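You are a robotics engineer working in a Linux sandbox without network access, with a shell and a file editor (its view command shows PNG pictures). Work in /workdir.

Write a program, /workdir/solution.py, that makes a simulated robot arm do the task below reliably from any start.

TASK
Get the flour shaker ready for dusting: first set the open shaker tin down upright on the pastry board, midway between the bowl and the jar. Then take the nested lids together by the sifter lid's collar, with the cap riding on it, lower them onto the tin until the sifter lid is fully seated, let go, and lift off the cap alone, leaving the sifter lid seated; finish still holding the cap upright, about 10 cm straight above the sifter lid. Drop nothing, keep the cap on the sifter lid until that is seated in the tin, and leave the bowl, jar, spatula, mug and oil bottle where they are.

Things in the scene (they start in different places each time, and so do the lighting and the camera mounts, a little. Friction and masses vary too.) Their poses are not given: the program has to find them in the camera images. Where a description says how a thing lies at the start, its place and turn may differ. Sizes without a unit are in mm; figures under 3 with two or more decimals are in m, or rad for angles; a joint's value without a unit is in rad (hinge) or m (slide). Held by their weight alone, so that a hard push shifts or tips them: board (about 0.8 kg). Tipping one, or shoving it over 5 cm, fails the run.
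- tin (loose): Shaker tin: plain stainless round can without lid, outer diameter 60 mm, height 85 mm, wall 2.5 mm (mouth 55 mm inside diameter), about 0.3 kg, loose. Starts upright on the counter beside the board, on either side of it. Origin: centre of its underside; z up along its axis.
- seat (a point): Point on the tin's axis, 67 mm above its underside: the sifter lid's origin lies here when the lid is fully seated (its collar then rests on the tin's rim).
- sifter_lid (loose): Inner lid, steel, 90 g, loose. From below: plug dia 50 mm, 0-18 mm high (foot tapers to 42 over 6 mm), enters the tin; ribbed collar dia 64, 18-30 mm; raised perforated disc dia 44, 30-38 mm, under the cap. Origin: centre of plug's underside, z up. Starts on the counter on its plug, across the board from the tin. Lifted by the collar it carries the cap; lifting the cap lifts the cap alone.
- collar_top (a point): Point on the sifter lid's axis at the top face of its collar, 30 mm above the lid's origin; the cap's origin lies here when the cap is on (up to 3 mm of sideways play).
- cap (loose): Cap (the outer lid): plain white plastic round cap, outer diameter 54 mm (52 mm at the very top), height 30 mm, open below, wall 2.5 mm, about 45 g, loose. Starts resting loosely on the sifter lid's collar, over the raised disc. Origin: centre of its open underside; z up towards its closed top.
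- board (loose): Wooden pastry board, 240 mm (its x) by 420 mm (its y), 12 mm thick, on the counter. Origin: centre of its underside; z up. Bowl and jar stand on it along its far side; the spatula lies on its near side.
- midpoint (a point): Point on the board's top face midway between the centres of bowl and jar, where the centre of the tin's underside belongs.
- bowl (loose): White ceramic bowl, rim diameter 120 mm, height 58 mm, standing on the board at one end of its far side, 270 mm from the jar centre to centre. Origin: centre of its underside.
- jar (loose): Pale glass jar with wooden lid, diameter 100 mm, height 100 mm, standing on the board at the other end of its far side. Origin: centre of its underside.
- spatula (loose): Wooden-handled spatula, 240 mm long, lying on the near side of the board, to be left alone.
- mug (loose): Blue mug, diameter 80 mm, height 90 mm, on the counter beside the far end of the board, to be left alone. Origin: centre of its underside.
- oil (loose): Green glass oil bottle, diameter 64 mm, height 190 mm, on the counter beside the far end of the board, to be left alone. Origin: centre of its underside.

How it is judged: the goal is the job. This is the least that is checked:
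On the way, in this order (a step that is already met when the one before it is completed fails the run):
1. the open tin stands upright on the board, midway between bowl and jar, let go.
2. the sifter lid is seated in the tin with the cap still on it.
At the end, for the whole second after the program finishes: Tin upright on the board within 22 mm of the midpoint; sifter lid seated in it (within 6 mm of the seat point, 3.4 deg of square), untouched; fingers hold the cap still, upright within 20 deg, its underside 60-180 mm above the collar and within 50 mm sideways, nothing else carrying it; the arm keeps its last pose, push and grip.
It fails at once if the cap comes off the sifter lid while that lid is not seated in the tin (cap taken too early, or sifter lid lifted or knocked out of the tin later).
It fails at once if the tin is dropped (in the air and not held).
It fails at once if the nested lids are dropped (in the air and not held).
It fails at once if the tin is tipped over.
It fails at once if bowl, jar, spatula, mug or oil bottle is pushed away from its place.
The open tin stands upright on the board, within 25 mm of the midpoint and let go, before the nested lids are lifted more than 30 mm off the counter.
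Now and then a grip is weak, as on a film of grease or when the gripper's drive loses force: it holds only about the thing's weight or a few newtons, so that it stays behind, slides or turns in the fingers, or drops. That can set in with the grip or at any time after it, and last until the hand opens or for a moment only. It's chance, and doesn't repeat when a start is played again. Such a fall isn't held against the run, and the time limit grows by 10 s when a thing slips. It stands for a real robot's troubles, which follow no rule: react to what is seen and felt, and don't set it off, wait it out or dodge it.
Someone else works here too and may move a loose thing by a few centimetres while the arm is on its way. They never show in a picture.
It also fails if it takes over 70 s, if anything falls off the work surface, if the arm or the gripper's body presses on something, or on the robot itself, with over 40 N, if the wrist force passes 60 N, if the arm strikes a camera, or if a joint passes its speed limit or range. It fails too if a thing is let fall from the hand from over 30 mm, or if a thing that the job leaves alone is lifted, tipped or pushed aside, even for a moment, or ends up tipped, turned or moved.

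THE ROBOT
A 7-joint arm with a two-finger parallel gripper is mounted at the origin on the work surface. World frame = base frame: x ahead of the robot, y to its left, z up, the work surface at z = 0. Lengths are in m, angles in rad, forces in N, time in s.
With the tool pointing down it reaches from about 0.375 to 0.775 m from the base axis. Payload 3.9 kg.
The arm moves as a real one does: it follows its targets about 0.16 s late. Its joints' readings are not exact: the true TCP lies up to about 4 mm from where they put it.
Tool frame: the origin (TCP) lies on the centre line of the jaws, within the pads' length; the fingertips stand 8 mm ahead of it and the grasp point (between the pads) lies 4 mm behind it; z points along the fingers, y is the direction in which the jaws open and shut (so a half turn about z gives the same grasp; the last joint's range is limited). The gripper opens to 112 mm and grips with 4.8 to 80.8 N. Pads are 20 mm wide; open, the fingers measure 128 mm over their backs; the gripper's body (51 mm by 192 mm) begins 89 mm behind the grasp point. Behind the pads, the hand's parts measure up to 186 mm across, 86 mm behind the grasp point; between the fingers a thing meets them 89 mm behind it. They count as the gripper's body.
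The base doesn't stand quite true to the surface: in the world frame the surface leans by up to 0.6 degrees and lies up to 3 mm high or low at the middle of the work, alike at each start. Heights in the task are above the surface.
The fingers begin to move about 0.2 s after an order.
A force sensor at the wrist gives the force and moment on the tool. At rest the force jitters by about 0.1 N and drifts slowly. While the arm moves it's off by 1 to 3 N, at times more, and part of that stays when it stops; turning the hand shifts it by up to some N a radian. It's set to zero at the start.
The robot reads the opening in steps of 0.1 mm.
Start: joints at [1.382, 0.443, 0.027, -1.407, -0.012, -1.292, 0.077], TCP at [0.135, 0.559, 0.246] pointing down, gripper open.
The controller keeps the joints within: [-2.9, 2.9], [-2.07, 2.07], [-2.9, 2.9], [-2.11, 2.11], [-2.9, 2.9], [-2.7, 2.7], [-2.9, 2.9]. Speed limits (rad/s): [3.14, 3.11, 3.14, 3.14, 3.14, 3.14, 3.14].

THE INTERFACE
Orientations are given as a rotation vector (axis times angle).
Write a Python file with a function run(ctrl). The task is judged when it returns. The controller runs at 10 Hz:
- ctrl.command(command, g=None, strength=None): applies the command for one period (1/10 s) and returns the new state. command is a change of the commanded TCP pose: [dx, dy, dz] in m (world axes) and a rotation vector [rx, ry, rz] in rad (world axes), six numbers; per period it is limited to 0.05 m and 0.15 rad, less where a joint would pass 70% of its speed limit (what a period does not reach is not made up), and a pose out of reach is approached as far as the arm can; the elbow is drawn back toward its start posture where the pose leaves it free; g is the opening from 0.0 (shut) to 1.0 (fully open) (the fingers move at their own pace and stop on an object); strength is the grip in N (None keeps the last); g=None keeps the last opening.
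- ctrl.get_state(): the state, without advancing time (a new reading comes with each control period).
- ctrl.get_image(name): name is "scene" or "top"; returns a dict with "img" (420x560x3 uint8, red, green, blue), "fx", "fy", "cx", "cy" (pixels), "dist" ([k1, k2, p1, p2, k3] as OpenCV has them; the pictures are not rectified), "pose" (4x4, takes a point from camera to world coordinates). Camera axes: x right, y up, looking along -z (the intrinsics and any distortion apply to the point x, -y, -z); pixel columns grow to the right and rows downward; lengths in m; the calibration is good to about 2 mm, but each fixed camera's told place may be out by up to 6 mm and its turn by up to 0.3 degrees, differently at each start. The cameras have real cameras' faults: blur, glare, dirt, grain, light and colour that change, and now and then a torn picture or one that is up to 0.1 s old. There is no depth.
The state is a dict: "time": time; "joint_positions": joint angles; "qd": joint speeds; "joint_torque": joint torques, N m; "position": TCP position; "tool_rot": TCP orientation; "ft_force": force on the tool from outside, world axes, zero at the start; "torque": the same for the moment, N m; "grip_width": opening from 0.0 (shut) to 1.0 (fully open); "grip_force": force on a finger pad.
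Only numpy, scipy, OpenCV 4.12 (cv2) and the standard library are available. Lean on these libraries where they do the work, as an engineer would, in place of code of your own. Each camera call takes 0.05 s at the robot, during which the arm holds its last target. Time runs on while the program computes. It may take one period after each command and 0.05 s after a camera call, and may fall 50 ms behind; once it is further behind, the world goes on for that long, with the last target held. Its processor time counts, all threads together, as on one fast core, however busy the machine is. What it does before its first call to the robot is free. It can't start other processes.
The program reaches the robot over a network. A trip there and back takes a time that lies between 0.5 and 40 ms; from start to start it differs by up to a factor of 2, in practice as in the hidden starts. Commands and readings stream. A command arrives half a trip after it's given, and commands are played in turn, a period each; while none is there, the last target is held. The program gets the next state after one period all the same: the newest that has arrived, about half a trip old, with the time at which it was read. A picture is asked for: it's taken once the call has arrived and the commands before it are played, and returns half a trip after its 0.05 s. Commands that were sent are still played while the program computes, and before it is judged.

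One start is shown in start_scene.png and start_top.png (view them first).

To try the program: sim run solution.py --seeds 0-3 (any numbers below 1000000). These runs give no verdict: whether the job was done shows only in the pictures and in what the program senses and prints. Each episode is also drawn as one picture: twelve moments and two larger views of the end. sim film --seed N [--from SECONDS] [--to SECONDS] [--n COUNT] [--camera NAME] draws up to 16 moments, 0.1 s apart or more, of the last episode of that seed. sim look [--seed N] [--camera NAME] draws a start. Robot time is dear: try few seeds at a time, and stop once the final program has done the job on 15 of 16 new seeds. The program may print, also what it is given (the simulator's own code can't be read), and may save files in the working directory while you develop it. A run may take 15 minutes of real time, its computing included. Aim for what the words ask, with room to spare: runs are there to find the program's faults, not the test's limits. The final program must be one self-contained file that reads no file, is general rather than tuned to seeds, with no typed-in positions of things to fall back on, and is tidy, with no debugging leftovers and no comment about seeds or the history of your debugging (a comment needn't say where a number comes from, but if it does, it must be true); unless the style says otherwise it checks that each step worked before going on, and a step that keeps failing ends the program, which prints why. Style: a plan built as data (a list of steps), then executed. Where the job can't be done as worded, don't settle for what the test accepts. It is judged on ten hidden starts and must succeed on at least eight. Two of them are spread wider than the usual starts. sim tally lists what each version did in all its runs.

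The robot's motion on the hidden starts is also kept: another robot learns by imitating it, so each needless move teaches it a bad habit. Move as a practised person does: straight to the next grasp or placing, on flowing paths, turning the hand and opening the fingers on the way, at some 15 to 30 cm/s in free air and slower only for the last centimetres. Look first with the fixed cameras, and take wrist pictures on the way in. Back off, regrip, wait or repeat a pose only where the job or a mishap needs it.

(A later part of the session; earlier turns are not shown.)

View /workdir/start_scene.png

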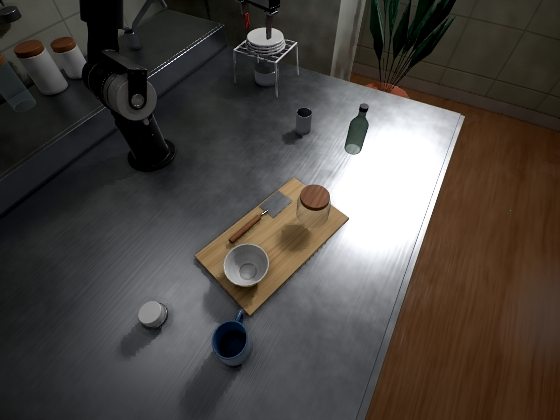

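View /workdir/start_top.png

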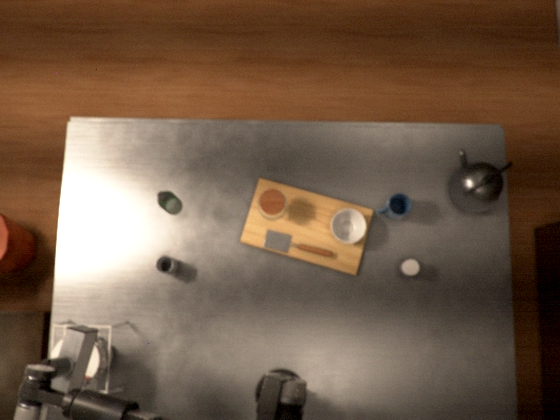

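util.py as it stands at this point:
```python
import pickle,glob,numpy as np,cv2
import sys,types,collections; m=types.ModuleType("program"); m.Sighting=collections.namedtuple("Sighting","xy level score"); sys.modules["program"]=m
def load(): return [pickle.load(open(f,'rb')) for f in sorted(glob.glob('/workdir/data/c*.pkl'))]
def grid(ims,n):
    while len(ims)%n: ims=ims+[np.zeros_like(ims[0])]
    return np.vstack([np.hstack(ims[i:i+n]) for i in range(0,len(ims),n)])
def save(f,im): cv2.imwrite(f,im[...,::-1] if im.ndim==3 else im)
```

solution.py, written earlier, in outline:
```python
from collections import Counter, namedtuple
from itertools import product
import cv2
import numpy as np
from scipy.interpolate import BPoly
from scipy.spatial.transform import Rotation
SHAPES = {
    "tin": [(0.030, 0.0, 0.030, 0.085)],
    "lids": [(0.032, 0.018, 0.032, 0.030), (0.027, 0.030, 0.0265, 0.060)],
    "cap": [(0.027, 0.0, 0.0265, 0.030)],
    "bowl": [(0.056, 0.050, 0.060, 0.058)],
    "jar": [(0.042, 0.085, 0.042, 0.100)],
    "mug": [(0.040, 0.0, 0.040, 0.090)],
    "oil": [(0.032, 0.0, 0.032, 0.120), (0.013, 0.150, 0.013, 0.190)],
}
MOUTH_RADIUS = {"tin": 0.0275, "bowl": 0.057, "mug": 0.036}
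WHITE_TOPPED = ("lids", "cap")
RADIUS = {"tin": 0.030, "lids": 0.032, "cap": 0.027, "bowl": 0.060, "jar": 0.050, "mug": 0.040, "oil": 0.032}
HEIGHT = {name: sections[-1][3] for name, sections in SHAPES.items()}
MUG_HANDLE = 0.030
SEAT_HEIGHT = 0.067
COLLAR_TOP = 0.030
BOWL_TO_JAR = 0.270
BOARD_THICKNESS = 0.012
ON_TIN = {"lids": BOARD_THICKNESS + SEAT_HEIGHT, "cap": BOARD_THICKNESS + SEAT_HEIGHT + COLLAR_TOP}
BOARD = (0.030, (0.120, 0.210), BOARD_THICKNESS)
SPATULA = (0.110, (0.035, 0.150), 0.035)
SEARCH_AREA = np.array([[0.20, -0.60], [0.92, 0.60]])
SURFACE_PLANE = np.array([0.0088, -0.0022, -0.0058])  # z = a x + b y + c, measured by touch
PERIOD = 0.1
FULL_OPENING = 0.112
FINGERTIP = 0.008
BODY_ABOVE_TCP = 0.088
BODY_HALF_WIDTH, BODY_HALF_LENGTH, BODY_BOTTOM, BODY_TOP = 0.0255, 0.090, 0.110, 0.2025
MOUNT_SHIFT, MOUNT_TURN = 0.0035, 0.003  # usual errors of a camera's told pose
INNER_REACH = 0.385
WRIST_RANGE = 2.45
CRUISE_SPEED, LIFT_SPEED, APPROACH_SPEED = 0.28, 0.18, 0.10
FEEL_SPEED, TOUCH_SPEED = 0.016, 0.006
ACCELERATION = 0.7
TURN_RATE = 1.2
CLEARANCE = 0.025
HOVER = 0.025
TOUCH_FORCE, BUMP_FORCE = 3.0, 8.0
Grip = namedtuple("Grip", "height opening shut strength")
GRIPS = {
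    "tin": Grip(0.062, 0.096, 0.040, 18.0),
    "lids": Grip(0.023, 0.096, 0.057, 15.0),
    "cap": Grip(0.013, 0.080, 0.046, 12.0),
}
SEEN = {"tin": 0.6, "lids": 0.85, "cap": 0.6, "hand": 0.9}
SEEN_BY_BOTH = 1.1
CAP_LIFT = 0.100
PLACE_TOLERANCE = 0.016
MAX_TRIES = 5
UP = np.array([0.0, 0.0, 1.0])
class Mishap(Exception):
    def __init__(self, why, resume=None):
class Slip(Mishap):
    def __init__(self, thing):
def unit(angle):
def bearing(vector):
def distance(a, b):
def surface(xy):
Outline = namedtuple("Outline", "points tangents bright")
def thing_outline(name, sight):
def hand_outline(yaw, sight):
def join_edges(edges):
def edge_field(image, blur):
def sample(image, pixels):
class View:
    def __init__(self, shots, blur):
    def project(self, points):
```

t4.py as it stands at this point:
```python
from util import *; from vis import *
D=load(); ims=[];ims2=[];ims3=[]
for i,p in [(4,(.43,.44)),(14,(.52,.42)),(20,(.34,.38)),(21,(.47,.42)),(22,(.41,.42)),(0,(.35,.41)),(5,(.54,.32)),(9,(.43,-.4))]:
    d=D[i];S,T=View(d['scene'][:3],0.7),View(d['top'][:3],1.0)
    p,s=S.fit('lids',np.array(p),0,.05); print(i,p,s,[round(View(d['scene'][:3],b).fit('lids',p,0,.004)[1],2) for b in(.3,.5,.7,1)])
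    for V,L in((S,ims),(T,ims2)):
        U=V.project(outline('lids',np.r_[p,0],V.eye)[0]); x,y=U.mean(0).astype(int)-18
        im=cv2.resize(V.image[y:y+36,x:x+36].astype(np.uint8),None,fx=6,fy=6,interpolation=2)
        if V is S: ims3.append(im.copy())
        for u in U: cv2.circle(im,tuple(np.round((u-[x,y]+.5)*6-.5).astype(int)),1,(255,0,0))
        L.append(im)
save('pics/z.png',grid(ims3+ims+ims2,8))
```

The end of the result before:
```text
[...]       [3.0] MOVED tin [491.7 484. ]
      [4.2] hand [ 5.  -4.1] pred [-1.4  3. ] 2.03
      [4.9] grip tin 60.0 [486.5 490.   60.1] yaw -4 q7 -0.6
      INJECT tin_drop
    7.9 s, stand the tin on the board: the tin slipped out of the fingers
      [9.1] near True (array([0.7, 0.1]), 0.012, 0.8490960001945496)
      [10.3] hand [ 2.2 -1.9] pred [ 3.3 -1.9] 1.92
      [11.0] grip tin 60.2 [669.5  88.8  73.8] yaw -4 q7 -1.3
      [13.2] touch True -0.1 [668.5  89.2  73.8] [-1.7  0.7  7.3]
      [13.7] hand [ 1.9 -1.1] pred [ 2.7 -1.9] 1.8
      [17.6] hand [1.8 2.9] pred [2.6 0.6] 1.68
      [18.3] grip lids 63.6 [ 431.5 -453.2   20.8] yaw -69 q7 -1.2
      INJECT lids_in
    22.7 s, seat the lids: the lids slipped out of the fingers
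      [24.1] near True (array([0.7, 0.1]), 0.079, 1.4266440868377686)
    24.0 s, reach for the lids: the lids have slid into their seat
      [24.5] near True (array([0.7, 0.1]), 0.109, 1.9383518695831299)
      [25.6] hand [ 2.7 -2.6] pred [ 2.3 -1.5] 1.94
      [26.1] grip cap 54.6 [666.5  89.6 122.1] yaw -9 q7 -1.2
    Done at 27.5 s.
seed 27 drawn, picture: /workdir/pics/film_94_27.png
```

```bash
cd /workdir; cat > t14.py <<'E'
from util import *; from solution import *; import sys
class C:
    def __init__(s,d): s.d=d; s.n={'scene':0,'top':0}
    def get_image(s,c): s.n[c]+=1; return s.d[c][(s.n[c]-1)%len(s.d[c])]
D=load(); A=[];B=[];A2=[]
for i in map(int,sys.argv[1:]):
    w=World(C(D[i])); w.survey(); S,T=w.look_with_both(); p=w.seen['lids'].xy; c=p if p[1]>.2 else np.array([.45,.38])
    for V,L,q in((S,A,p),(T,B,p+np.median(w.gaps,0))):
        b=np.r_[q,surface(q)];U=V.project(thing_outline('lids',V.eye-b).points+b); n,z=(50,5) if p[1]>.2 else (125,2)
        x,y=V.project(np.r_[c,.03][None])[0].astype(int)-n//2
        im=cv2.resize(V.image[y:y+n,x:x+n].astype(np.uint8),None,fx=z,fy=z,interpolation=2)
        for u in U[::2]: cv2.circle(im,tuple(np.round((u-[x,y]+.5)*z-.5).astype(int)),0,(255,0,0))
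        cv2.putText(im,str(i),(3,20),0,.7,(0,200,0),2); L.append(im)
save('pics/z.png',grid(A[:7]+B[:7]+A[7:]+B[7:],7))
E
OMP_NUM_THREADS=1 python3 t14.py 21 24 25 30 35 37 39 43 46 49 52 53 57 60
```

View /workdir/pics/z.png

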